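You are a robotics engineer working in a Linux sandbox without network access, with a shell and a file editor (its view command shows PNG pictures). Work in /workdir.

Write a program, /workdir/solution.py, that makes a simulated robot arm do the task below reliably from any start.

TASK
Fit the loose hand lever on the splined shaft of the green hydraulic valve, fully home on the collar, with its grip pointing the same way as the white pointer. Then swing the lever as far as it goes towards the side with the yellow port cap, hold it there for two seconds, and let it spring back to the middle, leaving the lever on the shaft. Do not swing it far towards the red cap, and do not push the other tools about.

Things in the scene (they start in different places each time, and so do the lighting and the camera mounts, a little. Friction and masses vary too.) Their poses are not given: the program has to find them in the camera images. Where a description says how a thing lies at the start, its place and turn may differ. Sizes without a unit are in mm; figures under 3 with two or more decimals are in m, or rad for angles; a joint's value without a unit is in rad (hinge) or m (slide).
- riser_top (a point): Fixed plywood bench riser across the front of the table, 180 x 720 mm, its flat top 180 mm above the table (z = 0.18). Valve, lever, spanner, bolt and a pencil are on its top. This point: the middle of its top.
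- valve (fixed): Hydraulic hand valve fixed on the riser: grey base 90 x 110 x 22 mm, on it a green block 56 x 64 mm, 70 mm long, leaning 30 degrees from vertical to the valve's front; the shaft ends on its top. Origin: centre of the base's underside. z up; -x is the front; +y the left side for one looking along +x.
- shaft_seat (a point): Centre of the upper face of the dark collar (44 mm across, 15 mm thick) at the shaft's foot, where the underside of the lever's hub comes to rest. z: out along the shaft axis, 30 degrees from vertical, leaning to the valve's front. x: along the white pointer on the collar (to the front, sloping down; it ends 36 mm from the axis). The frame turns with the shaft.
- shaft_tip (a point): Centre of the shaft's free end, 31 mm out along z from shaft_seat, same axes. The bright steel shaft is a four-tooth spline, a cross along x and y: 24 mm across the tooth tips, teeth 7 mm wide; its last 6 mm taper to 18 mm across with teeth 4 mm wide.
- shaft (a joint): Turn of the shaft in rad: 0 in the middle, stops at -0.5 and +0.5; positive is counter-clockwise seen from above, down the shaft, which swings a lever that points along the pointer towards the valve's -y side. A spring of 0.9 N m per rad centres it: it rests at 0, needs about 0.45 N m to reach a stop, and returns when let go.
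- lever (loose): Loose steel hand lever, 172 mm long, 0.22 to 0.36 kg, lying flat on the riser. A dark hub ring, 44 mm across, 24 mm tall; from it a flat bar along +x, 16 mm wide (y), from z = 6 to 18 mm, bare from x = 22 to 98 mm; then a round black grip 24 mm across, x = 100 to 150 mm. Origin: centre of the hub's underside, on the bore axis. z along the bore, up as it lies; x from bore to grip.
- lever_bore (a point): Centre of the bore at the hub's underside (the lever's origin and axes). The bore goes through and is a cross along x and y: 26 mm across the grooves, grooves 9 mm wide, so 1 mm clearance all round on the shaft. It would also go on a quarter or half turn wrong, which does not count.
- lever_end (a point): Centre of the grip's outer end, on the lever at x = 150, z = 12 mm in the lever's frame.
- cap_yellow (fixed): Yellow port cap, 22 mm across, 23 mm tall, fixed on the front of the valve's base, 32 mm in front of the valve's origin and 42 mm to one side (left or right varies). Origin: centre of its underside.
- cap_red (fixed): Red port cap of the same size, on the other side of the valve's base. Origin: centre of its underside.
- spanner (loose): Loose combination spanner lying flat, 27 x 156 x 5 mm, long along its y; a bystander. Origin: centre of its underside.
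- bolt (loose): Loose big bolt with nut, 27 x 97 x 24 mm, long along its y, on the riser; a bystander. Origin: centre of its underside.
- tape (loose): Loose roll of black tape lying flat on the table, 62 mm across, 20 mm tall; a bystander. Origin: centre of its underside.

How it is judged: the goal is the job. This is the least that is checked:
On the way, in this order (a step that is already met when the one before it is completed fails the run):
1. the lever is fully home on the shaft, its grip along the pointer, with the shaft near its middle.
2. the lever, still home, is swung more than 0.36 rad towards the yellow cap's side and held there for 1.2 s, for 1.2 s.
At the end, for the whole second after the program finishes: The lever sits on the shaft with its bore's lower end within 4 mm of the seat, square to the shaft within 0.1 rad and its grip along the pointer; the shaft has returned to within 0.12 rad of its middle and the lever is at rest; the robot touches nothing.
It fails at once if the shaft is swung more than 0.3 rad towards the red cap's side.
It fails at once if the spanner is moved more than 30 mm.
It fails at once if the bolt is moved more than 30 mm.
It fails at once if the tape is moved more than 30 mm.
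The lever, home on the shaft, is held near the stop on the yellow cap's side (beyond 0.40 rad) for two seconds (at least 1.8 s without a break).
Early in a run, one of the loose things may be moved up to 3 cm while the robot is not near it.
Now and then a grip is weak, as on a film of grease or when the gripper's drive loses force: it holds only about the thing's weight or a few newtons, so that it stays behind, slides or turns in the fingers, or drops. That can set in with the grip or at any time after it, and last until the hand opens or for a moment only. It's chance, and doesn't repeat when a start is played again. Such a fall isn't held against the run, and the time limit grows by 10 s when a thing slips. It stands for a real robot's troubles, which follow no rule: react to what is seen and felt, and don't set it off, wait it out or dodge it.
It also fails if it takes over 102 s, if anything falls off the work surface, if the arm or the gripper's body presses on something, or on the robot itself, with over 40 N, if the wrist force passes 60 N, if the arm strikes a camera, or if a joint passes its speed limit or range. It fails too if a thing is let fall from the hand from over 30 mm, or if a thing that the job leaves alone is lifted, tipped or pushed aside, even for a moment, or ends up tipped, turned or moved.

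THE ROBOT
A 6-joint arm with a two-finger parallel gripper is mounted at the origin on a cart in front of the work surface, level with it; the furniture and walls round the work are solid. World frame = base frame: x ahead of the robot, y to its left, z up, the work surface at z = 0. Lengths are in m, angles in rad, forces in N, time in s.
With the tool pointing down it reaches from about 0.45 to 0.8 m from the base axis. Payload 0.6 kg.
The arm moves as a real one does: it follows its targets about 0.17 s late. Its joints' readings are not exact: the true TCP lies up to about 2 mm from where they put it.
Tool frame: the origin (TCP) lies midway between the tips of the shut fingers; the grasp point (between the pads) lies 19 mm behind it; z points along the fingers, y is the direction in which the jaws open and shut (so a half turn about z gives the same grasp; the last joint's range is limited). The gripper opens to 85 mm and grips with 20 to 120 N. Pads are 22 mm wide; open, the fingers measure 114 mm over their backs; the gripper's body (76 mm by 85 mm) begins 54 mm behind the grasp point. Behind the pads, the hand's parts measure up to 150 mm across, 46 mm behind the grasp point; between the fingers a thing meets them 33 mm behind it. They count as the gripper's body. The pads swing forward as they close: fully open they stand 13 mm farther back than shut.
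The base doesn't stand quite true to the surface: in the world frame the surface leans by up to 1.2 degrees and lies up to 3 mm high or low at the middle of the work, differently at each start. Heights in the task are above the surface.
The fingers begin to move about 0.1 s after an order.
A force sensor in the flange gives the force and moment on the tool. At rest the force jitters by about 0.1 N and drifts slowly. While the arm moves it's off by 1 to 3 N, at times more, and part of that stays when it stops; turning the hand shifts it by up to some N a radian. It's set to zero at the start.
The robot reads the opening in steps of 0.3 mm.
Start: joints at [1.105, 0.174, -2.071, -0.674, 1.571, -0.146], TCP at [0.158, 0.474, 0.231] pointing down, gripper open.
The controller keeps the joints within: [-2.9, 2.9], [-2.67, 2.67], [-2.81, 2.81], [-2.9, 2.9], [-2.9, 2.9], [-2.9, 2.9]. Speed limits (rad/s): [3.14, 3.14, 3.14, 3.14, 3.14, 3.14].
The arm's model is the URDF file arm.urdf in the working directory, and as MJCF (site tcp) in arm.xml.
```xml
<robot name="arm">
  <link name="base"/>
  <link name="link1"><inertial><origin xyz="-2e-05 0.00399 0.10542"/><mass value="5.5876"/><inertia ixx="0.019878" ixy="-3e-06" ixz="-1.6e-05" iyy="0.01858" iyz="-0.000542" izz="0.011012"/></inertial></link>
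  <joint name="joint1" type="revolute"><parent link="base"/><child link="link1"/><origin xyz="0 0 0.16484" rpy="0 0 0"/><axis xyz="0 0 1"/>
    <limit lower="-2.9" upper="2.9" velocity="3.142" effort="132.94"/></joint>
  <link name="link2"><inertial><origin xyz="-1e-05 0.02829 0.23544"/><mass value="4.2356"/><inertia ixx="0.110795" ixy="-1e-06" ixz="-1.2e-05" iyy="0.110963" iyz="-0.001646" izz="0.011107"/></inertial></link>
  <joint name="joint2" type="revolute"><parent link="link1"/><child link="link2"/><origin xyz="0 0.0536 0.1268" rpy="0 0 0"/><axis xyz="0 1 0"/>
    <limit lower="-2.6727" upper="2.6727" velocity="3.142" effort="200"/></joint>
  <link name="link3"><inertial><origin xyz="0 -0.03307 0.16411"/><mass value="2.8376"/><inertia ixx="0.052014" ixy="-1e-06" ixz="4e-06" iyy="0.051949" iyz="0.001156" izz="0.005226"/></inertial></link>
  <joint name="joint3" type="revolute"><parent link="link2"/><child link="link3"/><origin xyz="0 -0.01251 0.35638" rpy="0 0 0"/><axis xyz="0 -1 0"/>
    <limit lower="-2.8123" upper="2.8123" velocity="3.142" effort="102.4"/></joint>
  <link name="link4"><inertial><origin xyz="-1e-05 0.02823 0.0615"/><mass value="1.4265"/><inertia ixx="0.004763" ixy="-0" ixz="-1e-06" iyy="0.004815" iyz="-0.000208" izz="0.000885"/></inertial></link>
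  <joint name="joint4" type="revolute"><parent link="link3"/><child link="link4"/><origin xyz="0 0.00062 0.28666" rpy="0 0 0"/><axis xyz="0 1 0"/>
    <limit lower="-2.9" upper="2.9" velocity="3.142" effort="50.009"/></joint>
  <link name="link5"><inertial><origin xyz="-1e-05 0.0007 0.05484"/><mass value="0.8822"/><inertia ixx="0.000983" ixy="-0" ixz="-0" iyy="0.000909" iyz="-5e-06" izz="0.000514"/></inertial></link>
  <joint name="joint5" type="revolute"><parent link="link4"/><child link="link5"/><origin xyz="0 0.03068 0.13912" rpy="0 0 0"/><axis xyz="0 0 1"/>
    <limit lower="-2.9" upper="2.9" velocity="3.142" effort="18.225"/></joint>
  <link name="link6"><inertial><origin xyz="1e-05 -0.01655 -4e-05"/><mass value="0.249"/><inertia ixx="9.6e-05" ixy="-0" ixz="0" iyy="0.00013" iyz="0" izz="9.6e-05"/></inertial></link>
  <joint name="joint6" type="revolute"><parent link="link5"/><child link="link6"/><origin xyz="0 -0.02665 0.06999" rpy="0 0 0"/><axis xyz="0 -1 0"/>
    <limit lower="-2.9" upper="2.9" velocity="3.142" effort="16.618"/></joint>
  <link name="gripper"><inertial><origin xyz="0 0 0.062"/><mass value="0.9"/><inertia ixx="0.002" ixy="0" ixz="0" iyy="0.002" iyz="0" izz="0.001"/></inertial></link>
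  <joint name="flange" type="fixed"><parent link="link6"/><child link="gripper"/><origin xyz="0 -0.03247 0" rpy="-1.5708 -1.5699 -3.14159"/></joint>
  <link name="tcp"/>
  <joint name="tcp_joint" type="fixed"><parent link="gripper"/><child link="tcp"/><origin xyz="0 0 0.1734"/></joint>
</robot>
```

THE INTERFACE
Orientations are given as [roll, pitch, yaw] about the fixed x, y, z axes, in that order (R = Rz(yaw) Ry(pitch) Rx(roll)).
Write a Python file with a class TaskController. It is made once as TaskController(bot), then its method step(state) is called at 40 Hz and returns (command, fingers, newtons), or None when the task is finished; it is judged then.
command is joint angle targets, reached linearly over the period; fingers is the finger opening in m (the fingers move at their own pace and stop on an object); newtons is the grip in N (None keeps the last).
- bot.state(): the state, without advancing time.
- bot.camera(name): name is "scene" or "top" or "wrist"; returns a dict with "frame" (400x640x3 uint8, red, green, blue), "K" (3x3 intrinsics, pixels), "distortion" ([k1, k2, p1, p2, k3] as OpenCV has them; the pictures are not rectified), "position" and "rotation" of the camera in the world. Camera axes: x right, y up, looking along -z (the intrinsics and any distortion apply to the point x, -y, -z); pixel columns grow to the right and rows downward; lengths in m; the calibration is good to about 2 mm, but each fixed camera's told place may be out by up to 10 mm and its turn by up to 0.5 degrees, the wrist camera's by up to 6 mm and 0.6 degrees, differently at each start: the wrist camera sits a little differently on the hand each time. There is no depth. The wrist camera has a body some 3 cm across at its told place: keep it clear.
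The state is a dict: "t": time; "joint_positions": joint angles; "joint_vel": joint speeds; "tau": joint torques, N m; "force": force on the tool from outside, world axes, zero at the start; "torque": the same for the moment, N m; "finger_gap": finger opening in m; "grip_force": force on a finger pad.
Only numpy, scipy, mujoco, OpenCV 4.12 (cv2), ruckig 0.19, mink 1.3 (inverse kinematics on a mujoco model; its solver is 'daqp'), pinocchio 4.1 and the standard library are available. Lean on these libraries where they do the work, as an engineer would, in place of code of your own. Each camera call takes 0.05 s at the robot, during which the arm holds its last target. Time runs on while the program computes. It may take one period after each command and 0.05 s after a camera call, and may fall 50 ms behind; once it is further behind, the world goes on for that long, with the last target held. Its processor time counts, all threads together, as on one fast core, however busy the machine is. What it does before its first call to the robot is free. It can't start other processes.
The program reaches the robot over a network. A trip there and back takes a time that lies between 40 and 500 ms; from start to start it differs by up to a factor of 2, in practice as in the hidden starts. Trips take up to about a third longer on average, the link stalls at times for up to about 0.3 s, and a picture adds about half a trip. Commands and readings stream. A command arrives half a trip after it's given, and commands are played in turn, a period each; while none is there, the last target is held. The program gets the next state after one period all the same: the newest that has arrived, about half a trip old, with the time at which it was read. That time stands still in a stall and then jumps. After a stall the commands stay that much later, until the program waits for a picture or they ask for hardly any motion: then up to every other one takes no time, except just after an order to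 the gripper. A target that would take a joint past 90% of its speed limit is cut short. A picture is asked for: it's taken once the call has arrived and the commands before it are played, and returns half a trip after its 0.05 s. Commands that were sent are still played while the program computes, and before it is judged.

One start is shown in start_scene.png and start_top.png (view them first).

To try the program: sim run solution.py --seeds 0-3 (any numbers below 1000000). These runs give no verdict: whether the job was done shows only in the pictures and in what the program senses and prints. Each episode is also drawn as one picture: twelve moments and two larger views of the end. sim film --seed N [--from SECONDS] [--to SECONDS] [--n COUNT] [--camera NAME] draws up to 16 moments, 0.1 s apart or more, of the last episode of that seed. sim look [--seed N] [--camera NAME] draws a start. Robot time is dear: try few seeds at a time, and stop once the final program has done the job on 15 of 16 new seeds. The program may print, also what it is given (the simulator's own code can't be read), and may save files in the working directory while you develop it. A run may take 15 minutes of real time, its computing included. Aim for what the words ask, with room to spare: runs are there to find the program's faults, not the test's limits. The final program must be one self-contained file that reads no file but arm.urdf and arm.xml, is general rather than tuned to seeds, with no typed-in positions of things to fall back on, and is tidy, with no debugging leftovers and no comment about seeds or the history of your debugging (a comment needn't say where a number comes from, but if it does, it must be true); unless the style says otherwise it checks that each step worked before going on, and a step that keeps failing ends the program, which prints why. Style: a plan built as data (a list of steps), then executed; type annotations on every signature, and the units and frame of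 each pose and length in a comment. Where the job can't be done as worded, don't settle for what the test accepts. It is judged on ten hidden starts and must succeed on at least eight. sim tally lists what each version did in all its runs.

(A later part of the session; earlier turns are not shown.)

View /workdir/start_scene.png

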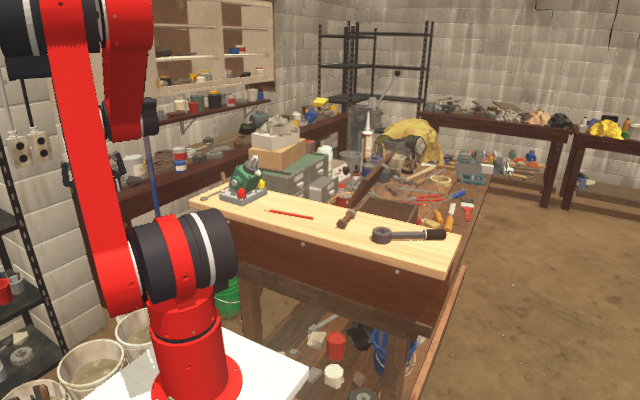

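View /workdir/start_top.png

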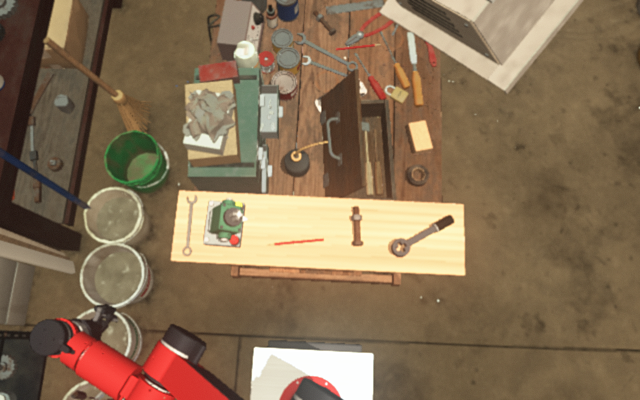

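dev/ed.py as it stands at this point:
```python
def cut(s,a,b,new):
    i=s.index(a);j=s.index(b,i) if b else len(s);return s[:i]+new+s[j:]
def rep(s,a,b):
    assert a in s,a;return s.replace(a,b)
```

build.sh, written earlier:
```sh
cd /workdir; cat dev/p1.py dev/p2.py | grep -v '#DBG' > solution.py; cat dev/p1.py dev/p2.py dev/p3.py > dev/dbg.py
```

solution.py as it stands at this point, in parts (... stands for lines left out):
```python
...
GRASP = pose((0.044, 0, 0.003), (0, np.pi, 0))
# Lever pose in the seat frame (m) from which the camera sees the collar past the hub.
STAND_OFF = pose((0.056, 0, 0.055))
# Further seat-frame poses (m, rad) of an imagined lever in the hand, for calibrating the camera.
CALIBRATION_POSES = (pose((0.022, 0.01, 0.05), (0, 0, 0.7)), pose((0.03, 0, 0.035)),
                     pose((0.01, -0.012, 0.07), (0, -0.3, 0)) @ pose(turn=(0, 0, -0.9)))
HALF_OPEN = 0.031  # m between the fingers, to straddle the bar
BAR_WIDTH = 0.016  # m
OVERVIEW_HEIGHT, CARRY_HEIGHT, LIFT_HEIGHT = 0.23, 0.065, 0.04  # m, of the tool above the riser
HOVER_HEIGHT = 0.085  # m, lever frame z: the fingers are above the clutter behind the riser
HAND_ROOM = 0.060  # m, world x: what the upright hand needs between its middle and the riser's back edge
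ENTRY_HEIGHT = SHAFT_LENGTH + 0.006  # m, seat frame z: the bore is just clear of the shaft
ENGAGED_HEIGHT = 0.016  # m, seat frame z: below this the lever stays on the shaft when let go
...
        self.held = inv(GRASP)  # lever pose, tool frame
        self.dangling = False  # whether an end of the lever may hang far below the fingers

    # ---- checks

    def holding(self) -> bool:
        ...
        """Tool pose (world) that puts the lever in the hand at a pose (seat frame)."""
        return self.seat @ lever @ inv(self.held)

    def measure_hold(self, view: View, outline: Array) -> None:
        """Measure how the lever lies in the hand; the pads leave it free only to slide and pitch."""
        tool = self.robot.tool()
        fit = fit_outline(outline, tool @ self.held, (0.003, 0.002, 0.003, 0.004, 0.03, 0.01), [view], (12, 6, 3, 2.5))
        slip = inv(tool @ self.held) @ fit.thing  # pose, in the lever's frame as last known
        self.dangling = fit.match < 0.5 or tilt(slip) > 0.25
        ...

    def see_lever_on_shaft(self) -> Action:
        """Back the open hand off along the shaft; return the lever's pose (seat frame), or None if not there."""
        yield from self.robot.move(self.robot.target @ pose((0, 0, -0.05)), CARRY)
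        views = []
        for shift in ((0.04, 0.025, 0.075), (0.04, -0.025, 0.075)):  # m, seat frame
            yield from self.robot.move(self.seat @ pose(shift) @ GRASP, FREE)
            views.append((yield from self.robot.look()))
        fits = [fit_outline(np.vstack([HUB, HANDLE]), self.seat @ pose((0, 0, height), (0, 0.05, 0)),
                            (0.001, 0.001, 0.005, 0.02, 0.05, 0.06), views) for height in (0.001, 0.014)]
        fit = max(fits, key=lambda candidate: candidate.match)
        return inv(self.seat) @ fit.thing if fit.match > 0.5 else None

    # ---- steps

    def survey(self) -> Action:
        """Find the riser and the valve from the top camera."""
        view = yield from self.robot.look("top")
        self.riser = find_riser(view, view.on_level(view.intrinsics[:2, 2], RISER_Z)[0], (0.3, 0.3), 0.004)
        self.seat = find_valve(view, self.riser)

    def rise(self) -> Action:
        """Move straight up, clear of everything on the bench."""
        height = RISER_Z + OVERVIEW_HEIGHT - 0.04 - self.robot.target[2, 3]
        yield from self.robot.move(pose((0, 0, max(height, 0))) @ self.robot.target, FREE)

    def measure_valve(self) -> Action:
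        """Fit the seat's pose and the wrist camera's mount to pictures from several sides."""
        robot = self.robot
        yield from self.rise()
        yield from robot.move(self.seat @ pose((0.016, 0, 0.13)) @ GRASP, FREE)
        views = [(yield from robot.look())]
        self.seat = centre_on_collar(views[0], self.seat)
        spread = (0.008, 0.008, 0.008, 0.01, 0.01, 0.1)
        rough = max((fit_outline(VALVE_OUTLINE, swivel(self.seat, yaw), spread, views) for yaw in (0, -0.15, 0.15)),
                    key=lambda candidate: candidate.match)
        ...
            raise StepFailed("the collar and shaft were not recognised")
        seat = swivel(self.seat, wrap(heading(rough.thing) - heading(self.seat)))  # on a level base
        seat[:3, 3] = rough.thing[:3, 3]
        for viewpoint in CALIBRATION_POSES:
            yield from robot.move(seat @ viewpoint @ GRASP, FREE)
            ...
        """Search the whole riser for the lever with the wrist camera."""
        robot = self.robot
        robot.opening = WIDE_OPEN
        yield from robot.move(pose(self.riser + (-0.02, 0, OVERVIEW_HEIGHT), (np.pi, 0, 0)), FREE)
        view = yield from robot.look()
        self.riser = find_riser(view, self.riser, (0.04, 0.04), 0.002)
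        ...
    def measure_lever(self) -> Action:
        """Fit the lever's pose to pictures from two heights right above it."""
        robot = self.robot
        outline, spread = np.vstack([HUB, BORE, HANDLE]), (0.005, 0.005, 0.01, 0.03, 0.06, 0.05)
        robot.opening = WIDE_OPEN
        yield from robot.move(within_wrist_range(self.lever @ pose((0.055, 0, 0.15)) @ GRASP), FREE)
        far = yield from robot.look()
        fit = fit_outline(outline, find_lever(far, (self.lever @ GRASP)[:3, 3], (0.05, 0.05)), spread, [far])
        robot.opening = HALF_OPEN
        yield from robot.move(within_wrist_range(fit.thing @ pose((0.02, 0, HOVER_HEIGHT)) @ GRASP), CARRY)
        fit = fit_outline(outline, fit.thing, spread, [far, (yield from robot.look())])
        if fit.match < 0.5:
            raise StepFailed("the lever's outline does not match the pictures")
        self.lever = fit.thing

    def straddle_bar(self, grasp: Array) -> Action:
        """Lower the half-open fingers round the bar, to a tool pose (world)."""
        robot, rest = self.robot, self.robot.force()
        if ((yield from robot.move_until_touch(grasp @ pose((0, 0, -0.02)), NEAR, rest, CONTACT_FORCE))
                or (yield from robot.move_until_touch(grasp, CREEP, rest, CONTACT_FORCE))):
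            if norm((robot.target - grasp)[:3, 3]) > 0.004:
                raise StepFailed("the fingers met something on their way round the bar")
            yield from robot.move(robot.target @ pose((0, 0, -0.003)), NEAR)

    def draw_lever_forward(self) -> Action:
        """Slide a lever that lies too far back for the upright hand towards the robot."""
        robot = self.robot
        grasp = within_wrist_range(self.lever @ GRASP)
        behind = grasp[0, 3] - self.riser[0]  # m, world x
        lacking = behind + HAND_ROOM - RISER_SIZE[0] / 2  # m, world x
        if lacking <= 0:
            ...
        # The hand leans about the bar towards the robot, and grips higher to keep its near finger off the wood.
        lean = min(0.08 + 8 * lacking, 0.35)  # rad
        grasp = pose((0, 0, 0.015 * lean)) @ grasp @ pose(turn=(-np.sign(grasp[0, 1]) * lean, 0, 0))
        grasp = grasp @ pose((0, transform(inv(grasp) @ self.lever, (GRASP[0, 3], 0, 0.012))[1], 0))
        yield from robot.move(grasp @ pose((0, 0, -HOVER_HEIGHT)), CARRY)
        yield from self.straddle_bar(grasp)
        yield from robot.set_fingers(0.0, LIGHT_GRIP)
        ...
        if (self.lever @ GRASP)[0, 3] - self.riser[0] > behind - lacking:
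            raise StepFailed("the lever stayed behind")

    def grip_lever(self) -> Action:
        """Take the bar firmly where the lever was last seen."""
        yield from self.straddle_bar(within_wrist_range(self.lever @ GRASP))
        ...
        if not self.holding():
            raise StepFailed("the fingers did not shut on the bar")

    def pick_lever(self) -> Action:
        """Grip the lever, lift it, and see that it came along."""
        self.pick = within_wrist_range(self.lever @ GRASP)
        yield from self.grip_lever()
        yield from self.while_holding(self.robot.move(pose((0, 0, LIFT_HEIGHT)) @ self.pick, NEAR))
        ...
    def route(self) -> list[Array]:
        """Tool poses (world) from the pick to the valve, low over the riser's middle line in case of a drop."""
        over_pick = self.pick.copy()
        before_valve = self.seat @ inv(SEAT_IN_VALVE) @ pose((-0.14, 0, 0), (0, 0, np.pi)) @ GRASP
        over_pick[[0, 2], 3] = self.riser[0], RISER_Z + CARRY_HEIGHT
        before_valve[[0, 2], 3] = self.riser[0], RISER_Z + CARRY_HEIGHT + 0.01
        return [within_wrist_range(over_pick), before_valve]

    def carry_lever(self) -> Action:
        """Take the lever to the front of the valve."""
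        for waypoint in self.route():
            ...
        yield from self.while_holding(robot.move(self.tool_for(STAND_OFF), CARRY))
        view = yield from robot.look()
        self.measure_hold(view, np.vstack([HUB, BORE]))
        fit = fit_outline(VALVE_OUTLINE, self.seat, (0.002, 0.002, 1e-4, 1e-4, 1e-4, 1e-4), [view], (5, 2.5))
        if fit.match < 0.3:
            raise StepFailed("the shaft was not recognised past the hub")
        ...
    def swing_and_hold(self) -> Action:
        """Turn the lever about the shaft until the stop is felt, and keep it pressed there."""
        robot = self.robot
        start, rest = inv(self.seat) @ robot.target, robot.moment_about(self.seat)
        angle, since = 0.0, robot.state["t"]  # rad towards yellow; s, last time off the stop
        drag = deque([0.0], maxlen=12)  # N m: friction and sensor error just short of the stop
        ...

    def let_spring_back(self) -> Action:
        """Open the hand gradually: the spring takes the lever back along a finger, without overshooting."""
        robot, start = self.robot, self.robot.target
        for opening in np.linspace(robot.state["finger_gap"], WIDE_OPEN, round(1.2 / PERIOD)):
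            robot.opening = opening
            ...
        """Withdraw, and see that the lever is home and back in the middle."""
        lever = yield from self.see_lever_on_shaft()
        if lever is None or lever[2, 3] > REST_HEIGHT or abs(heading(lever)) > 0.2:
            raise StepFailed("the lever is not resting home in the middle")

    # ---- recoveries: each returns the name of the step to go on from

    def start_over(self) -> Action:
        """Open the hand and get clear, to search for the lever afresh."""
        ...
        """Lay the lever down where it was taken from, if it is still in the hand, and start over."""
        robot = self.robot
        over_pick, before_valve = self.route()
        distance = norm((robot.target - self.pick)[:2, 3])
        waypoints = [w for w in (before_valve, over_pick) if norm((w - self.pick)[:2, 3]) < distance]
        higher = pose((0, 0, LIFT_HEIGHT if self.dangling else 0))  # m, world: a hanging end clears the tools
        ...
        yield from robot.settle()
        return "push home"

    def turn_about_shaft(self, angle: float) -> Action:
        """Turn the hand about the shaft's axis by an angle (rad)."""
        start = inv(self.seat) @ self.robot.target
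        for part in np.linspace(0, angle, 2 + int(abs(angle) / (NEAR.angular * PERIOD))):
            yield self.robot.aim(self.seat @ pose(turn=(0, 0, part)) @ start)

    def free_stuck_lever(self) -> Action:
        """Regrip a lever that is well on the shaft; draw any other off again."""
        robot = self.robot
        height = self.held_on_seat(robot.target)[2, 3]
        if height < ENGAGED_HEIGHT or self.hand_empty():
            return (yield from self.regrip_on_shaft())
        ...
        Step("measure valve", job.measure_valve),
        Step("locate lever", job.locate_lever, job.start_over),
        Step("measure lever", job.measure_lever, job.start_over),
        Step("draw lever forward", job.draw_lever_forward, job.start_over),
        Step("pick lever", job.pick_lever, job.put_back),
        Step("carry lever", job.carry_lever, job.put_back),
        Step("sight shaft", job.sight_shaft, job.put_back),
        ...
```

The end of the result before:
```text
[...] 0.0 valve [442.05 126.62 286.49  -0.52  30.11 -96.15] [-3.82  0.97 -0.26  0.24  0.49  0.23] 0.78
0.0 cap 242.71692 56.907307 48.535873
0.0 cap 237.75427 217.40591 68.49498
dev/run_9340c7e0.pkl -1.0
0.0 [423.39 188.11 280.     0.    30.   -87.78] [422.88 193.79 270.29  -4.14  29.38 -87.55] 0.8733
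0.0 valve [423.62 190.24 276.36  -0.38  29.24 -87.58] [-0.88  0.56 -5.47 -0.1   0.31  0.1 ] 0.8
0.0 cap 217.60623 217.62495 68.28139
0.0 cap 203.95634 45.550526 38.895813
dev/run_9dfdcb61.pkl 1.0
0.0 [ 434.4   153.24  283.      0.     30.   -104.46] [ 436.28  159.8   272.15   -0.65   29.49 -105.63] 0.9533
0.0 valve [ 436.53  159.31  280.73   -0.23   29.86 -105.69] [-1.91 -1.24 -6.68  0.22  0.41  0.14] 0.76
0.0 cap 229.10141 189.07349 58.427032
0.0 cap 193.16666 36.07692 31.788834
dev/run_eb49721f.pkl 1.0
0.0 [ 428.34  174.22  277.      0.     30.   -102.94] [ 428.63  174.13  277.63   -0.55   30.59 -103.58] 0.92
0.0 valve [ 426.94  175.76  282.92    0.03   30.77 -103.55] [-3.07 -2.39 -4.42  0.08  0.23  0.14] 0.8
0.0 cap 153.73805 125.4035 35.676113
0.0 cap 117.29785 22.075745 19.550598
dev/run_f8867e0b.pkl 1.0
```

```bash
cd /workdir/dev; python3 - <<'E'
from ed import *
s=open('p2.py').read()
s=rep(s,"                log('held'",'''                print(f"Held the lever at {reached:.2f} rad, pressing on the stop with {excess:.1f} N m.")
                log('held\'''')
s=rep(s,'''resting home in the middle")
''','''resting home in the middle")
        print(f"The lever rests {1000 * lever[2, 3]:.1f} mm above the seat, tilted {tilt(lever):.3f} rad"
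              f" and turned {heading(lever):.3f} rad.")
''')
a=s.index("    def turn_about_shaft");b=s.index("    def free_stuck_lever");f=s[a:b];s=s[:a]+s[b:]
s=rep(s,"    def measure_hold",f+"    def measure_hold")
for n,nx in (("straddle_bar","draw_lever_forward"),("grip_lever","pick_lever"),("route","carry_lever")):
    a=s.index("    def "+n);b=s.index("    def "+nx);f=s[a:b];s=s[:a]+s[b:];s=rep(s,"    # ---- steps",f+"    # ---- steps")
s=rep(s,"# ---- checks","# ---- checks and motions that the steps share")
s=rep(s,'self.robot.look("top")\n        self.riser = find_riser(view, view.on_level(view.intrinsics[:2, 2], RISER_Z)[0],','self.robot.look("top")\n        centre = view.on_level(view.intrinsics[:2, 2], RISER_Z)[0]  # m, world: the picture\'s middle\n        self.riser = find_riser(view, centre,')
s=rep(s,"start, rest = inv(self.seat) @ robot.target, robot.moment_about(self.seat)","start, rest = inv(self.seat) @ robot.target, robot.moment_about(self.seat)  # tool pose, seat frame; N m")
s=rep(s,"start = inv(self.seat) @ self.robot.target","start = inv(self.seat) @ self.robot.target  # tool pose, seat frame")
s=rep(s,"robot, start = self.robot, self.robot.target","robot, start = self.robot, self.robot.target  # tool pose, world")
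s=rep(s,"spread = (0.008, 0.008, 0.008, 0.01, 0.01, 0.1)","spread = (0.008, 0.008, 0.008, 0.01, 0.01, 0.1)  # m and rad, seat frame")
s=rep(s,"outline, spread = np.vstack([HUB, BORE, HANDLE]), (0.005, 0.005, 0.01, 0.03, 0.06, 0.05)","outline = np.vstack([HUB, BORE, HANDLE])\n        spread = (0.005, 0.005, 0.01, 0.03, 0.06, 0.05)  # m and rad, lever frame")
s=rep(s,"        fit = fit_outline(outline, tool @ self.held, (0.003, 0.002, 0.003, 0.004, 0.03, 0.01), [view]","        spread = (0.003, 0.002, 0.003, 0.004, 0.03, 0.01)  # m and rad, lever frame\n        fit = fit_outline(outline, tool @ self.held, spread, [view]")
s=rep(s,"        fit = fit_outline(VALVE_OUTLINE, self.seat, (0.002, 0.002, 1e-4, 1e-4, 1e-4, 1e-4),","        spread = (0.002, 0.002, 1e-4, 1e-4, 1e-4, 1e-4)  # m and rad, seat frame: free only across the shaft\n        fit = fit_outline(VALVE_OUTLINE, self.seat, spread,")
s=cut(s,"        fits = [fit_outline(np.vstack([HUB, HANDLE])","        fit = max(fits",'''        guesses = [pose((0, 0, height), (0, 0.05, 0)) for height in (0.001, 0.014)]  # m and rad, seat frame
        spread = (0.001, 0.001, 0.005, 0.02, 0.05, 0.06)  # m and rad, lever frame
        fits = [fit_outline(np.vstack([HUB, HANDLE]), self.seat @ guess, spread, views) for guess in guesses]
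''')
s=rep(s,"pose((0, 0, -0.05)), CARRY)","pose((0, 0, -0.05)), CARRY)  # m, tool frame")
s=rep(s,"self.seat @ pose((0.016, 0, 0.13)) @ GRASP","self.seat @ VALVE_VIEW @ GRASP")
s=rep(s,"pose((0.055, 0, 0.15))","FAR_VIEW");s=rep(s,"pose((0.02, 0, HOVER_HEIGHT))","NEAR_VIEW")
s=rep(s,"# Further seat-frame poses (m, rad) of an imagined lever in the hand, for calibrating the camera.\n","# Viewpoints are poses (m, rad) of an imagined lever in the hand; those for the valve are in the seat frame.\nVALVE_VIEW = pose((0.016, 0, 0.13))\n")
s=s.replace("CALIBRATION_POSES","CALIBRATION_VIEWS")
s=rep(s,"HAND_ROOM =","FAR_VIEW, NEAR_VIEW = pose((0.055, 0, 0.15)), pose((0.02, 0, HOVER_HEIGHT))  # viewpoints, m, lever frame\nHAND_ROOM =")
s=rep(s,"        if ((yield from robot.move_until_touch(grasp @ pose((0, 0, -0.02)), NEAR","        above = grasp @ pose((0, 0, -0.018))  # m, tool frame: the tips are just over the bar\n        if ((yield from robot.move_until_touch(above, NEAR")
s=rep(s,"pose((0, 0, -0.003)), NEAR)","pose((0, 0, -0.003)), NEAR)  # m, tool frame: off the wood")
s=rep(s,"        yield from robot.move(pose(self.riser + (-0.02, 0, OVERVIEW_HEIGHT), (np.pi, 0, 0)), FREE)","        overview = pose(self.riser + (-0.02, 0, OVERVIEW_HEIGHT), (np.pi, 0, 0))  # tool pose, m and rad, world\n        yield from robot.move(overview, FREE)")
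s=rep(s,"        before_valve = self.seat @ inv(SEAT_IN_VALVE) @ pose((-0.14, 0, 0), (0, 0, np.pi)) @ GRASP","        in_front = pose((-0.14, 0, 0), (0, 0, np.pi))  # lever pose, m and rad, valve frame\n        before_valve = self.seat @ inv(SEAT_IN_VALVE) @ in_front @ GRASP")
s=rep(s,"RISER_Z + OVERVIEW_HEIGHT - 0.04 - self.robot.target[2, 3]","RISER_Z + CLEAR_HEIGHT - self.robot.target[2, 3]  # m, world z")
s=rep(s,"OVERVIEW_HEIGHT, CARRY_HEIGHT, LIFT_HEIGHT = 0.23,","OVERVIEW_HEIGHT, CLEAR_HEIGHT, CARRY_HEIGHT, LIFT_HEIGHT = 0.23, 0.19,")
s=rep(s,"distance = norm((robot.target - self.pick)[:2, 3])","distance = norm((robot.target - self.pick)[:2, 3])  # m, world x and y")
s=rep(s,"height = self.held_on_seat(robot.target)[2, 3]","height = self.held_on_seat(robot.target)[2, 3]  # m, seat frame z")
s=rep(s,"        grasp = within_wrist_range(self.lever @ GRASP)\n","        grasp = within_wrist_range(self.lever @ GRASP)  # tool pose, world\n")
s=rep(s,"        grasp = grasp @ pose((0, transform(inv(grasp) @ self.lever, (GRASP[0, 3], 0, 0.012))[1], 0))","        bar = transform(inv(grasp) @ self.lever, (GRASP[0, 3], 0, 0.012))  # m, tool frame: the bar's middle\n        grasp = grasp @ pose((0, bar[1], 0))")
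a=s.index("    def rise");b=s.index("    def measure_valve");f=s[a:b];s=s[:a]+s[b:];s=rep(s,"    def turn_about_shaft",f+"    def turn_about_shaft")
open('p2.py','w').write(s)
E
cd ..; sh dev/build.sh; sed -n '/- job$/,$p' solution.py; wc solution.py; awk 'length>120' solution.py; grep -n 'log(' solution.py
```

```text
# ---------------------------------------------------------------- job

# Tool pose in the lever frame (m, rad): pads on the bar near the balance point, camera on the hub's side.
GRASP = pose((0.044, 0, 0.003), (0, np.pi, 0))
# Lever pose in the seat frame (m) from which the camera sees the collar past the hub.
STAND_OFF = pose((0.056, 0, 0.055))
# Viewpoints are poses (m, rad) of an imagined lever in the hand; those for the valve are in the seat frame.
VALVE_VIEW = pose((0.016, 0, 0.13))
CALIBRATION_VIEWS = (pose((0.022, 0.01, 0.05), (0, 0, 0.7)), pose((0.03, 0, 0.035)),
                     pose((0.01, -0.012, 0.07), (0, -0.3, 0)) @ pose(turn=(0, 0, -0.9)))
HALF_OPEN = 0.031  # m between the fingers, to straddle the bar
BAR_WIDTH = 0.016  # m
OVERVIEW_HEIGHT, CLEAR_HEIGHT, CARRY_HEIGHT, LIFT_HEIGHT = 0.23, 0.19, 0.065, 0.04  # m, of the tool above the riser
HOVER_HEIGHT = 0.085  # m, lever frame z: the fingers are above the clutter behind the riser
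FAR_VIEW, NEAR_VIEW = pose((0.055, 0, 0.15)), pose((0.02, 0, HOVER_HEIGHT))  # viewpoints, m, lever frame
HAND_ROOM = 0.060  # m, world x: what the upright hand needs between its middle and the riser's back edge
ENTRY_HEIGHT = SHAFT_LENGTH + 0.006  # m, seat frame z: the bore is just clear of the shaft
ENGAGED_HEIGHT = 0.016  # m, seat frame z: below this the lever stays on the shaft when let go
SEAT_TOLERANCE = 0.005  # m, seat frame z: how far from where it was seen the collar may be felt
REST_HEIGHT = 0.004  # m, seat frame z: limit for the bore of the released lever, which droops in its play
CONTACT_FORCE = 6.0  # N, well above the sensor's error in motion
STOP_ANGLE = 0.5  # rad, of the shaft; the lever goes further by the play in the spline
SPRING_RATE = 0.9  # N m / rad
STOP_MOMENT = 0.25  # N m beyond the spring's: the stop is felt
PAD_RETREAT = 0.013  # m, tool frame z, from shut to wide open
HOLD_TIME = 2.3  # s


class Job:
    """What is known of the scene, and the actions that the plan is made of."""

    def __init__(self, robot: Robot) -> None:
        self.robot = robot
        self.riser: Array  # m, world: middle of its top
        self.seat: Array  # pose, world
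        self.yellow_sign: float  # sign of the shaft's turn towards the yellow cap
        self.lever: Array  # pose, world, where it was last seen lying
        self.pick: Array  # tool pose, world, at which it was taken from the riser
        self.held = inv(GRASP)  # lever pose, tool frame
        self.dangling = False  # whether an end of the lever may hang far below the fingers

    # ---- checks and motions that the steps share

    def holding(self) -> bool:
        """Whether the fingers are shut on something as wide as the bar, allowing for the pads' give."""
        return BAR_WIDTH - 0.006 < self.robot.state["finger_gap"] < BAR_WIDTH + 0.003

    def hand_empty(self) -> bool:
        """Whether the fingers are open, or shut on nothing."""
        return self.robot.opening > 0 or self.robot.state["finger_gap"] < BAR_WIDTH / 2

    def while_holding(self, motion: Iterator[Command]) -> Action:
        """Play a motion, failing as soon as the bar is not square between the fingers."""
        for command in motion:
            yield command
            if not self.holding():
                raise StepFailed("the lever has slipped in the fingers")

    def held_on_seat(self, tool: Array) -> Array:
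        """Pose (seat frame) of the lever in the hand for a tool pose (world)."""
        return inv(self.seat) @ tool @ self.held

    def tool_for(self, lever: Array) -> Array:
        """Tool pose (world) that puts the lever in the hand at a pose (seat frame)."""
        return self.seat @ lever @ inv(self.held)

    def rise(self) -> Action:
        """Move straight up, clear of everything on the bench."""
        height = RISER_Z + CLEAR_HEIGHT - self.robot.target[2, 3]  # m, world z
        yield from self.robot.move(pose((0, 0, max(height, 0))) @ self.robot.target, FREE)

    def turn_about_shaft(self, angle: float) -> Action:
        """Turn the hand about the shaft's axis by an angle (rad)."""
        start = inv(self.seat) @ self.robot.target  # tool pose, seat frame
        for part in np.linspace(0, angle, 2 + int(abs(angle) / (NEAR.angular * PERIOD))):
            yield self.robot.aim(self.seat @ pose(turn=(0, 0, part)) @ start)

    def measure_hold(self, view: View, outline: Array) -> None:
        """Measure how the lever lies in the hand; the pads leave it free only to slide and pitch."""
        tool = self.robot.tool()
        spread = (0.003, 0.002, 0.003, 0.004, 0.03, 0.01)  # m and rad, lever frame
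        fit = fit_outline(outline, tool @ self.held, spread, [view], (12, 6, 3, 2.5))
        slip = inv(tool @ self.held) @ fit.thing  # pose, in the lever's frame as last known
        self.dangling = fit.match < 0.5 or tilt(slip) > 0.25
        if self.dangling or tilt(slip) > 0.08 or norm(slip[:3, 3]) > 0.005:
            raise StepFailed("the lever does not lie in the hand as it was gripped")
        if self.robot.state["grip_force"] < FIRM_GRIP / 4:
            raise StepFailed("the grip has lost its force")
        self.held = inv(tool) @ fit.thing

    def see_lever_on_shaft(self) -> Action:
        """Back the open hand off along the shaft; return the lever's pose (seat frame), or None if not there."""
        yield from self.robot.move(self.robot.target @ pose((0, 0, -0.05)), CARRY)  # m, tool frame
        views = []
        for shift in ((0.04, 0.025, 0.075), (0.04, -0.025, 0.075)):  # m, seat frame
            yield from self.robot.move(self.seat @ pose(shift) @ GRASP, FREE)
            views.append((yield from self.robot.look()))
        guesses = [pose((0, 0, height), (0, 0.05, 0)) for height in (0.001, 0.014)]  # m and rad, seat frame
        spread = (0.001, 0.001, 0.005, 0.02, 0.05, 0.06)  # m and rad, lever frame
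        fits = [fit_outline(np.vstack([HUB, HANDLE]), self.seat @ guess, spread, views) for guess in guesses]
        fit = max(fits, key=lambda candidate: candidate.match)
        return inv(self.seat) @ fit.thing if fit.match > 0.5 else None

    def straddle_bar(self, grasp: Array) -> Action:
        """Lower the half-open fingers round the bar, to a tool pose (world)."""
        robot, rest = self.robot, self.robot.force()
        above = grasp @ pose((0, 0, -0.018))  # m, tool frame: the tips are just over the bar
        if ((yield from robot.move_until_touch(above, NEAR, rest, CONTACT_FORCE))
                or (yield from robot.move_until_touch(grasp, CREEP, rest, CONTACT_FORCE))):
            if norm((robot.target - grasp)[:3, 3]) > 0.004:
                raise StepFailed("the fingers met something on their way round the bar")
            yield from robot.move(robot.target @ pose((0, 0, -0.003)), NEAR)  # m, tool frame: off the wood

    def grip_lever(self) -> Action:
        """Take the bar firmly where the lever was last seen."""
        yield from self.straddle_bar(within_wrist_range(self.lever @ GRASP))
        yield from self.robot.set_fingers(0.0, FIRM_GRIP)
        self.held, self.dangling = inv(GRASP), False
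        if not self.holding():
            raise StepFailed("the fingers did not shut on the bar")

    def route(self) -> list[Array]:
        """Tool poses (world) from the pick to the valve, low over the riser's middle line in case of a drop."""
        over_pick = self.pick.copy()
        in_front = pose((-0.14, 0, 0), (0, 0, np.pi))  # lever pose, m and rad, valve frame
        before_valve = self.seat @ inv(SEAT_IN_VALVE) @ in_front @ GRASP
        over_pick[[0, 2], 3] = self.riser[0], RISER_Z + CARRY_HEIGHT
        before_valve[[0, 2], 3] = self.riser[0], RISER_Z + CARRY_HEIGHT + 0.01
        return [within_wrist_range(over_pick), before_valve]

    # ---- steps

    def survey(self) -> Action:
        """Find the riser and the valve from the top camera."""
        view = yield from self.robot.look("top")
        centre = view.on_level(view.intrinsics[:2, 2], RISER_Z)[0]  # m, world: the picture's middle
        self.riser = find_riser(view, centre, (0.3, 0.3), 0.004)
        self.seat = find_valve(view, self.riser)

    def measure_valve(self) -> Action:
        """Fit the seat's pose and the wrist camera's mount to pictures from several sides."""
        robot = self.robot
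        yield from self.rise()
        yield from robot.move(self.seat @ VALVE_VIEW @ GRASP, FREE)
        views = [(yield from robot.look())]
        self.seat = centre_on_collar(views[0], self.seat)
        spread = (0.008, 0.008, 0.008, 0.01, 0.01, 0.1)  # m and rad, seat frame
        rough = max((fit_outline(VALVE_OUTLINE, swivel(self.seat, yaw), spread, views) for yaw in (0, -0.15, 0.15)),
                    key=lambda candidate: candidate.match)
        if rough.match < 0.45:
            raise StepFailed("the collar and shaft were not recognised")
        seat = swivel(self.seat, wrap(heading(rough.thing) - heading(self.seat)))  # on a level base
        seat[:3, 3] = rough.thing[:3, 3]
        for viewpoint in CALIBRATION_VIEWS:
            yield from robot.move(seat @ viewpoint @ GRASP, FREE)
            views.append((yield from robot.look()))
        fit = fit_outline(VALVE_OUTLINE, seat, spread, views, (14, 10, 6, 4, 2.5), calibrate=True)
        if fit.match < 0.45:
            raise StepFailed("the pictures of the valve do not agree")
        self.yellow_sign = read_yellow_side(views[0].remounted(fit.mount), fit.thing)
        self.seat, robot.mount = fit.thing, robot.mount @ fit.mount

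    def locate_lever(self) -> Action:
        """Search the whole riser for the lever with the wrist camera."""
        robot = self.robot
        robot.opening = WIDE_OPEN
        overview = pose(self.riser + (-0.02, 0, OVERVIEW_HEIGHT), (np.pi, 0, 0))  # tool pose, m and rad, world
        yield from robot.move(overview, FREE)
        view = yield from robot.look()
        self.riser = find_riser(view, self.riser, (0.04, 0.04), 0.002)
        self.lever = find_lever(view, self.riser, RISER_SIZE / 2)

    def measure_lever(self) -> Action:
        """Fit the lever's pose to pictures from two heights right above it."""
        robot = self.robot
        outline = np.vstack([HUB, BORE, HANDLE])
        spread = (0.005, 0.005, 0.01, 0.03, 0.06, 0.05)  # m and rad, lever frame
        robot.opening = WIDE_OPEN
        yield from robot.move(within_wrist_range(self.lever @ FAR_VIEW @ GRASP), FREE)
        far = yield from robot.look()
        fit = fit_outline(outline, find_lever(far, (self.lever @ GRASP)[:3, 3], (0.05, 0.05)), spread, [far])
        robot.opening = HALF_OPEN
        yield from robot.move(within_wrist_range(fit.thing @ NEAR_VIEW @ GRASP), CARRY)
        fit = fit_outline(outline, fit.thing, spread, [far, (yield from robot.look())])
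        if fit.match < 0.5:
            raise StepFailed("the lever's outline does not match the pictures")
        self.lever = fit.thing

    def draw_lever_forward(self) -> Action:
        """Slide a lever that lies too far back for the upright hand towards the robot."""
        robot = self.robot
        grasp = within_wrist_range(self.lever @ GRASP)  # tool pose, world
        behind = grasp[0, 3] - self.riser[0]  # m, world x
        lacking = behind + HAND_ROOM - RISER_SIZE[0] / 2  # m, world x
        if lacking <= 0:
            return
        # The hand leans about the bar towards the robot, and grips higher to keep its near finger off the wood.
        lean = min(0.08 + 8 * lacking, 0.35)  # rad
        grasp = pose((0, 0, 0.015 * lean)) @ grasp @ pose(turn=(-np.sign(grasp[0, 1]) * lean, 0, 0))
        bar = transform(inv(grasp) @ self.lever, (GRASP[0, 3], 0, 0.012))  # m, tool frame: the bar's middle
        grasp = grasp @ pose((0, bar[1], 0))
        yield from robot.move(grasp @ pose((0, 0, -HOVER_HEIGHT)), CARRY)
        yield from self.straddle_bar(grasp)
        yield from robot.set_fingers(0.0, LIGHT_GRIP)
        if self.hand_empty():
            raise StepFailed("the fingers did not shut on the bar")
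        away = np.sign(grasp[1, 3] - self.seat[1, 3])  # along world y, from the valve and the tools near it
        slide = pose((lacking + 0.01) * np.array([-1, 0.3 * away, 0]))  # m, world
        if (yield from robot.move_until_touch(slide @ robot.target, NEAR, robot.force(), 3 * CONTACT_FORCE)):
            raise StepFailed("the lever would not slide")
        yield from robot.set_fingers(HALF_OPEN, LIGHT_GRIP)
        yield from robot.move(robot.target @ pose((0, 0, -HOVER_HEIGHT)), CARRY)
        self.lever = slide @ self.lever
        yield from self.measure_lever()
        if (self.lever @ GRASP)[0, 3] - self.riser[0] > behind - lacking:
            raise StepFailed("the lever stayed behind")

    def pick_lever(self) -> Action:
        """Grip the lever, lift it, and see that it came along."""
        self.pick = within_wrist_range(self.lever @ GRASP)
        yield from self.grip_lever()
        yield from self.while_holding(self.robot.move(pose((0, 0, LIFT_HEIGHT)) @ self.pick, NEAR))
        self.measure_hold((yield from self.robot.look()), np.vstack([HUB, BORE]))

    def carry_lever(self) -> Action:
        """Take the lever to the front of the valve."""
        for waypoint in self.route():
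            yield from self.while_holding(self.robot.move(waypoint, CARRY))

    def sight_shaft(self) -> Action:
        """Measure bore and shaft in one picture, so that the errors of arm and camera cancel."""
        robot = self.robot
        yield from self.while_holding(robot.move(self.tool_for(STAND_OFF), CARRY))
        view = yield from robot.look()
        self.measure_hold(view, np.vstack([HUB, BORE]))
        spread = (0.002, 0.002, 1e-4, 1e-4, 1e-4, 1e-4)  # m and rad, seat frame: free only across the shaft
        fit = fit_outline(VALVE_OUTLINE, self.seat, spread, [view], (5, 2.5))
        if fit.match < 0.3:
            raise StepFailed("the shaft was not recognised past the hub")
        self.seat = fit.thing

    def approach_shaft(self) -> Action:
        """Bring the bore in line with the shaft, just off its tip."""
        yield from self.while_holding(self.robot.move(self.tool_for(pose((0, 0, ENTRY_HEIGHT))), NEAR))
        yield from self.while_holding(self.robot.settle())

    def push_home(self) -> Action:
        """Slide the lever down the shaft, giving way to side forces, until it bears on the collar."""
        robot = self.robot
        place, rest = self.held_on_seat(robot.target)[:3, 3], robot.force()  # m, seat frame; N, world
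        force = np.zeros(3)  # N, seat frame
        while force[2] < CONTACT_FORCE and norm(force) < 4 * CONTACT_FORCE and place[2] > -0.006 and self.holding():
            place[:2] += PERIOD * 1e-4 * (force[:2] - np.clip(force[:2], -2, 2))
            place[2] -= PERIOD * (0.013 if place[2] > 0.004 else 0.003)
            yield robot.aim(self.tool_for(pose(place)))
            force = (robot.force() - rest) @ self.seat[:3, :3]
        place[2] = self.held_on_seat(robot.tool())[2, 3]
        yield from self.while_holding(robot.move(self.tool_for(pose(place)), FREE))
        self.measure_hold((yield from robot.look()), HUB)
        lever = self.held_on_seat(robot.tool())
        if force[2] < CONTACT_FORCE or abs(lever[2, 3]) > SEAT_TOLERANCE or norm(lever[:2, 3]) > 0.004:
            raise StepFailed("the lever did not come to bear on the collar")
        self.seat = self.seat @ pose((0, 0, lever[2, 3]))  # touch gives the height better than pictures do

    def swing_and_hold(self) -> Action:
        """Turn the lever about the shaft until the stop is felt, and keep it pressed there."""
        robot = self.robot
        start, rest = inv(self.seat) @ robot.target, robot.moment_about(self.seat)  # tool pose, seat frame; N m
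        angle, since = 0.0, robot.state["t"]  # rad towards yellow; s, last time off the stop
        drag = deque([0.0], maxlen=12)  # N m: friction and sensor error just short of the stop
        for _ in self.while_holding(robot.wait(10.0)):
            reached = self.yellow_sign * heading(self.held_on_seat(robot.tool()))
            excess = self.yellow_sign * (rest - robot.moment_about(self.seat)) - SPRING_RATE * reached
            if reached < STOP_ANGLE:
                drag.append(excess)
                if excess > 5 * STOP_MOMENT:
                    raise StepFailed("the lever is blocked short of the stop")
            if reached < STOP_ANGLE or excess - np.median(drag) < STOP_MOMENT:
                since = robot.state["t"]
                angle = min(angle + PERIOD * (0.35 if angle < STOP_ANGLE + 0.06 else 0.045), STOP_ANGLE + 0.25)
            elif robot.state["t"] - since > HOLD_TIME:
                print(f"Held the lever at {reached:.2f} rad, pressing on the stop with {excess:.1f} N m.")
                return
            yield robot.aim(self.seat @ pose(turn=(0, 0, self.yellow_sign * angle)) @ start)
        raise StepFailed("the lever could not be held against the stop")

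    def let_spring_back(self) -> Action:
        """Open the hand gradually: the spring takes the lever back along a finger, without overshooting."""
        robot, start = self.robot, self.robot.target  # tool pose, world
        for opening in np.linspace(robot.state["finger_gap"], WIDE_OPEN, round(1.2 / PERIOD)):
            robot.opening = opening
            # The hand sinks as the pads draw back, or they would drag the lever up the shaft.
            yield robot.aim(start @ pose((0, 0, PAD_RETREAT * (opening / WIDE_OPEN) ** 2)))
        yield from self.turn_about_shaft(-0.6 * heading(self.held_on_seat(start)))
        yield from robot.settle()
        if robot.state["finger_gap"] < WIDE_OPEN - 0.01:
            raise StepFailed("the hand did not open")

    def inspect(self) -> Action:
        """Withdraw, and see that the lever is home and back in the middle."""
        lever = yield from self.see_lever_on_shaft()
        if lever is None or lever[2, 3] > REST_HEIGHT or abs(heading(lever)) > 0.2:
            raise StepFailed("the lever is not resting home in the middle")
        print(f"The lever rests {1000 * lever[2, 3]:.1f} mm above the seat, tilted {tilt(lever):.3f} rad"
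              f" and turned {heading(lever):.3f} rad.")

    # ---- recoveries: each returns the name of the step to go on from

    def start_over(self) -> Action:
        """Open the hand and get clear, to search for the lever afresh."""
        yield from self.robot.set_fingers(HALF_OPEN, LIGHT_GRIP)
        yield from self.rise()
        return "locate lever"

    def put_back(self) -> Action:
        """Lay the lever down where it was taken from, if it is still in the hand, and start over."""
        robot = self.robot
        over_pick, before_valve = self.route()
        distance = norm((robot.target - self.pick)[:2, 3])  # m, world x and y
        waypoints = [w for w in (before_valve, over_pick) if norm((w - self.pick)[:2, 3]) < distance]
        higher = pose((0, 0, LIFT_HEIGHT if self.dangling else 0))  # m, world: a hanging end clears the tools
        for waypoint in [*waypoints, pose((0, 0, LIFT_HEIGHT)) @ self.pick]:
            if distance > 0.005 and not self.hand_empty():
                yield from robot.move(higher @ waypoint, CARRY)
        if not self.hand_empty():
            robot.grip = LIGHT_GRIP  # lets a lever that hangs askew turn flat as it lands
            yield from robot.settle()
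            yield from robot.move_until_touch(self.pick, CREEP, robot.force(), 2 * CONTACT_FORCE)
        return (yield from self.start_over())

    def regrip_on_shaft(self) -> Action:
        """Ease the lever back to the middle, let go, and take a fresh grip where it is seen."""
        robot = self.robot
        if not self.hand_empty():
            yield from self.turn_about_shaft(-heading(self.held_on_seat(robot.target)))
        yield from robot.set_fingers(HALF_OPEN, FIRM_GRIP)
        lever = yield from self.see_lever_on_shaft()
        if lever is None:
            return (yield from self.start_over())
        self.lever = self.seat @ lever
        yield from robot.move(self.lever @ pose((0, 0, 0.045)) @ GRASP, CARRY)
        yield from self.grip_lever()
        yield from robot.move(self.tool_for(pose((0, 0, lever[2, 3] + 0.002))), CREEP)
        yield from robot.settle()
        return "push home"

    def free_stuck_lever(self) -> Action:
        """Regrip a lever that is well on the shaft; draw any other off again."""
        robot = self.robot
        height = self.held_on_seat(robot.target)[2, 3]  # m, seat frame z
        if height < ENGAGED_HEIGHT or self.hand_empty():
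            return (yield from self.regrip_on_shaft())
        yield from robot.move(pose((STAND_OFF[2, 3] - height) * self.seat[:3, 2]) @ robot.target, NEAR)
        return "sight shaft"


# ---------------------------------------------------------------- plan

MAX_FAILURES = 4  # of any one step


@dataclass(frozen=True)
class Step:
    """An action that checks its own result; without a recovery it is simply tried again."""
    name: str
    action: Callable[[], Action]
    recovery: Callable[[], Action] | None = None


def make_plan(job: Job) -> list[Step]:
    """The steps of the job, in order."""
    return [
        Step("survey", job.survey),
        Step("measure valve", job.measure_valve),
        Step("locate lever", job.locate_lever, job.start_over),
        Step("measure lever", job.measure_lever, job.start_over),
        Step("draw lever forward", job.draw_lever_forward, job.start_over),
        Step("pick lever", job.pick_lever, job.put_back),
        Step("carry lever", job.carry_lever, job.put_back),
        Step("sight shaft", job.sight_shaft, job.put_back),
        Step("approach shaft", job.approach_shaft, job.free_stuck_lever),
        Step("push home", job.push_home, job.free_stuck_lever),
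        Step("swing and hold", job.swing_and_hold, job.regrip_on_shaft),
        Step("let spring back", job.let_spring_back, job.regrip_on_shaft),
        Step("inspect", job.inspect, job.regrip_on_shaft),
    ]


def execute(plan: Sequence[Step]) -> Action:
    """Run the plan, recovering from failed steps until one has failed too often."""
    names = [step.name for step in plan]
    failures: Counter[str] = Counter()
    index, recovering = 0, False
    while index < len(plan):
        step = plan[index]
        try:
            if recovering and step.recovery:
                index = names.index((yield from step.recovery()))
            else:
                yield from step.action()
                index += 1
            recovering = False
        except StepFailed as failure:
            failures[step.name] += 1
            recovering = True
            print(f"Step '{step.name}' failed: {failure}.")
            if failures[step.name] == MAX_FAILURES:
                print(f"Giving up: '{step.name}' has failed {MAX_FAILURES} times.")
                return
    print("Done: the lever is fitted, was held at the yellow stop and is back in the middle.")


class TaskController:
    """Plays the plan, one command per call."""

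    def __init__(self, bot: Any) -> None:
        self.robot = Robot(bot)
        self.commands = execute(make_plan(Job(self.robot)))

    def step(self, state: dict[str, Any]) -> Command | None:
        """The next command, or None when the plan has ended."""
        self.robot.state = state
        return next(self.commands, None)
  890  5926 46824 solution.py
```

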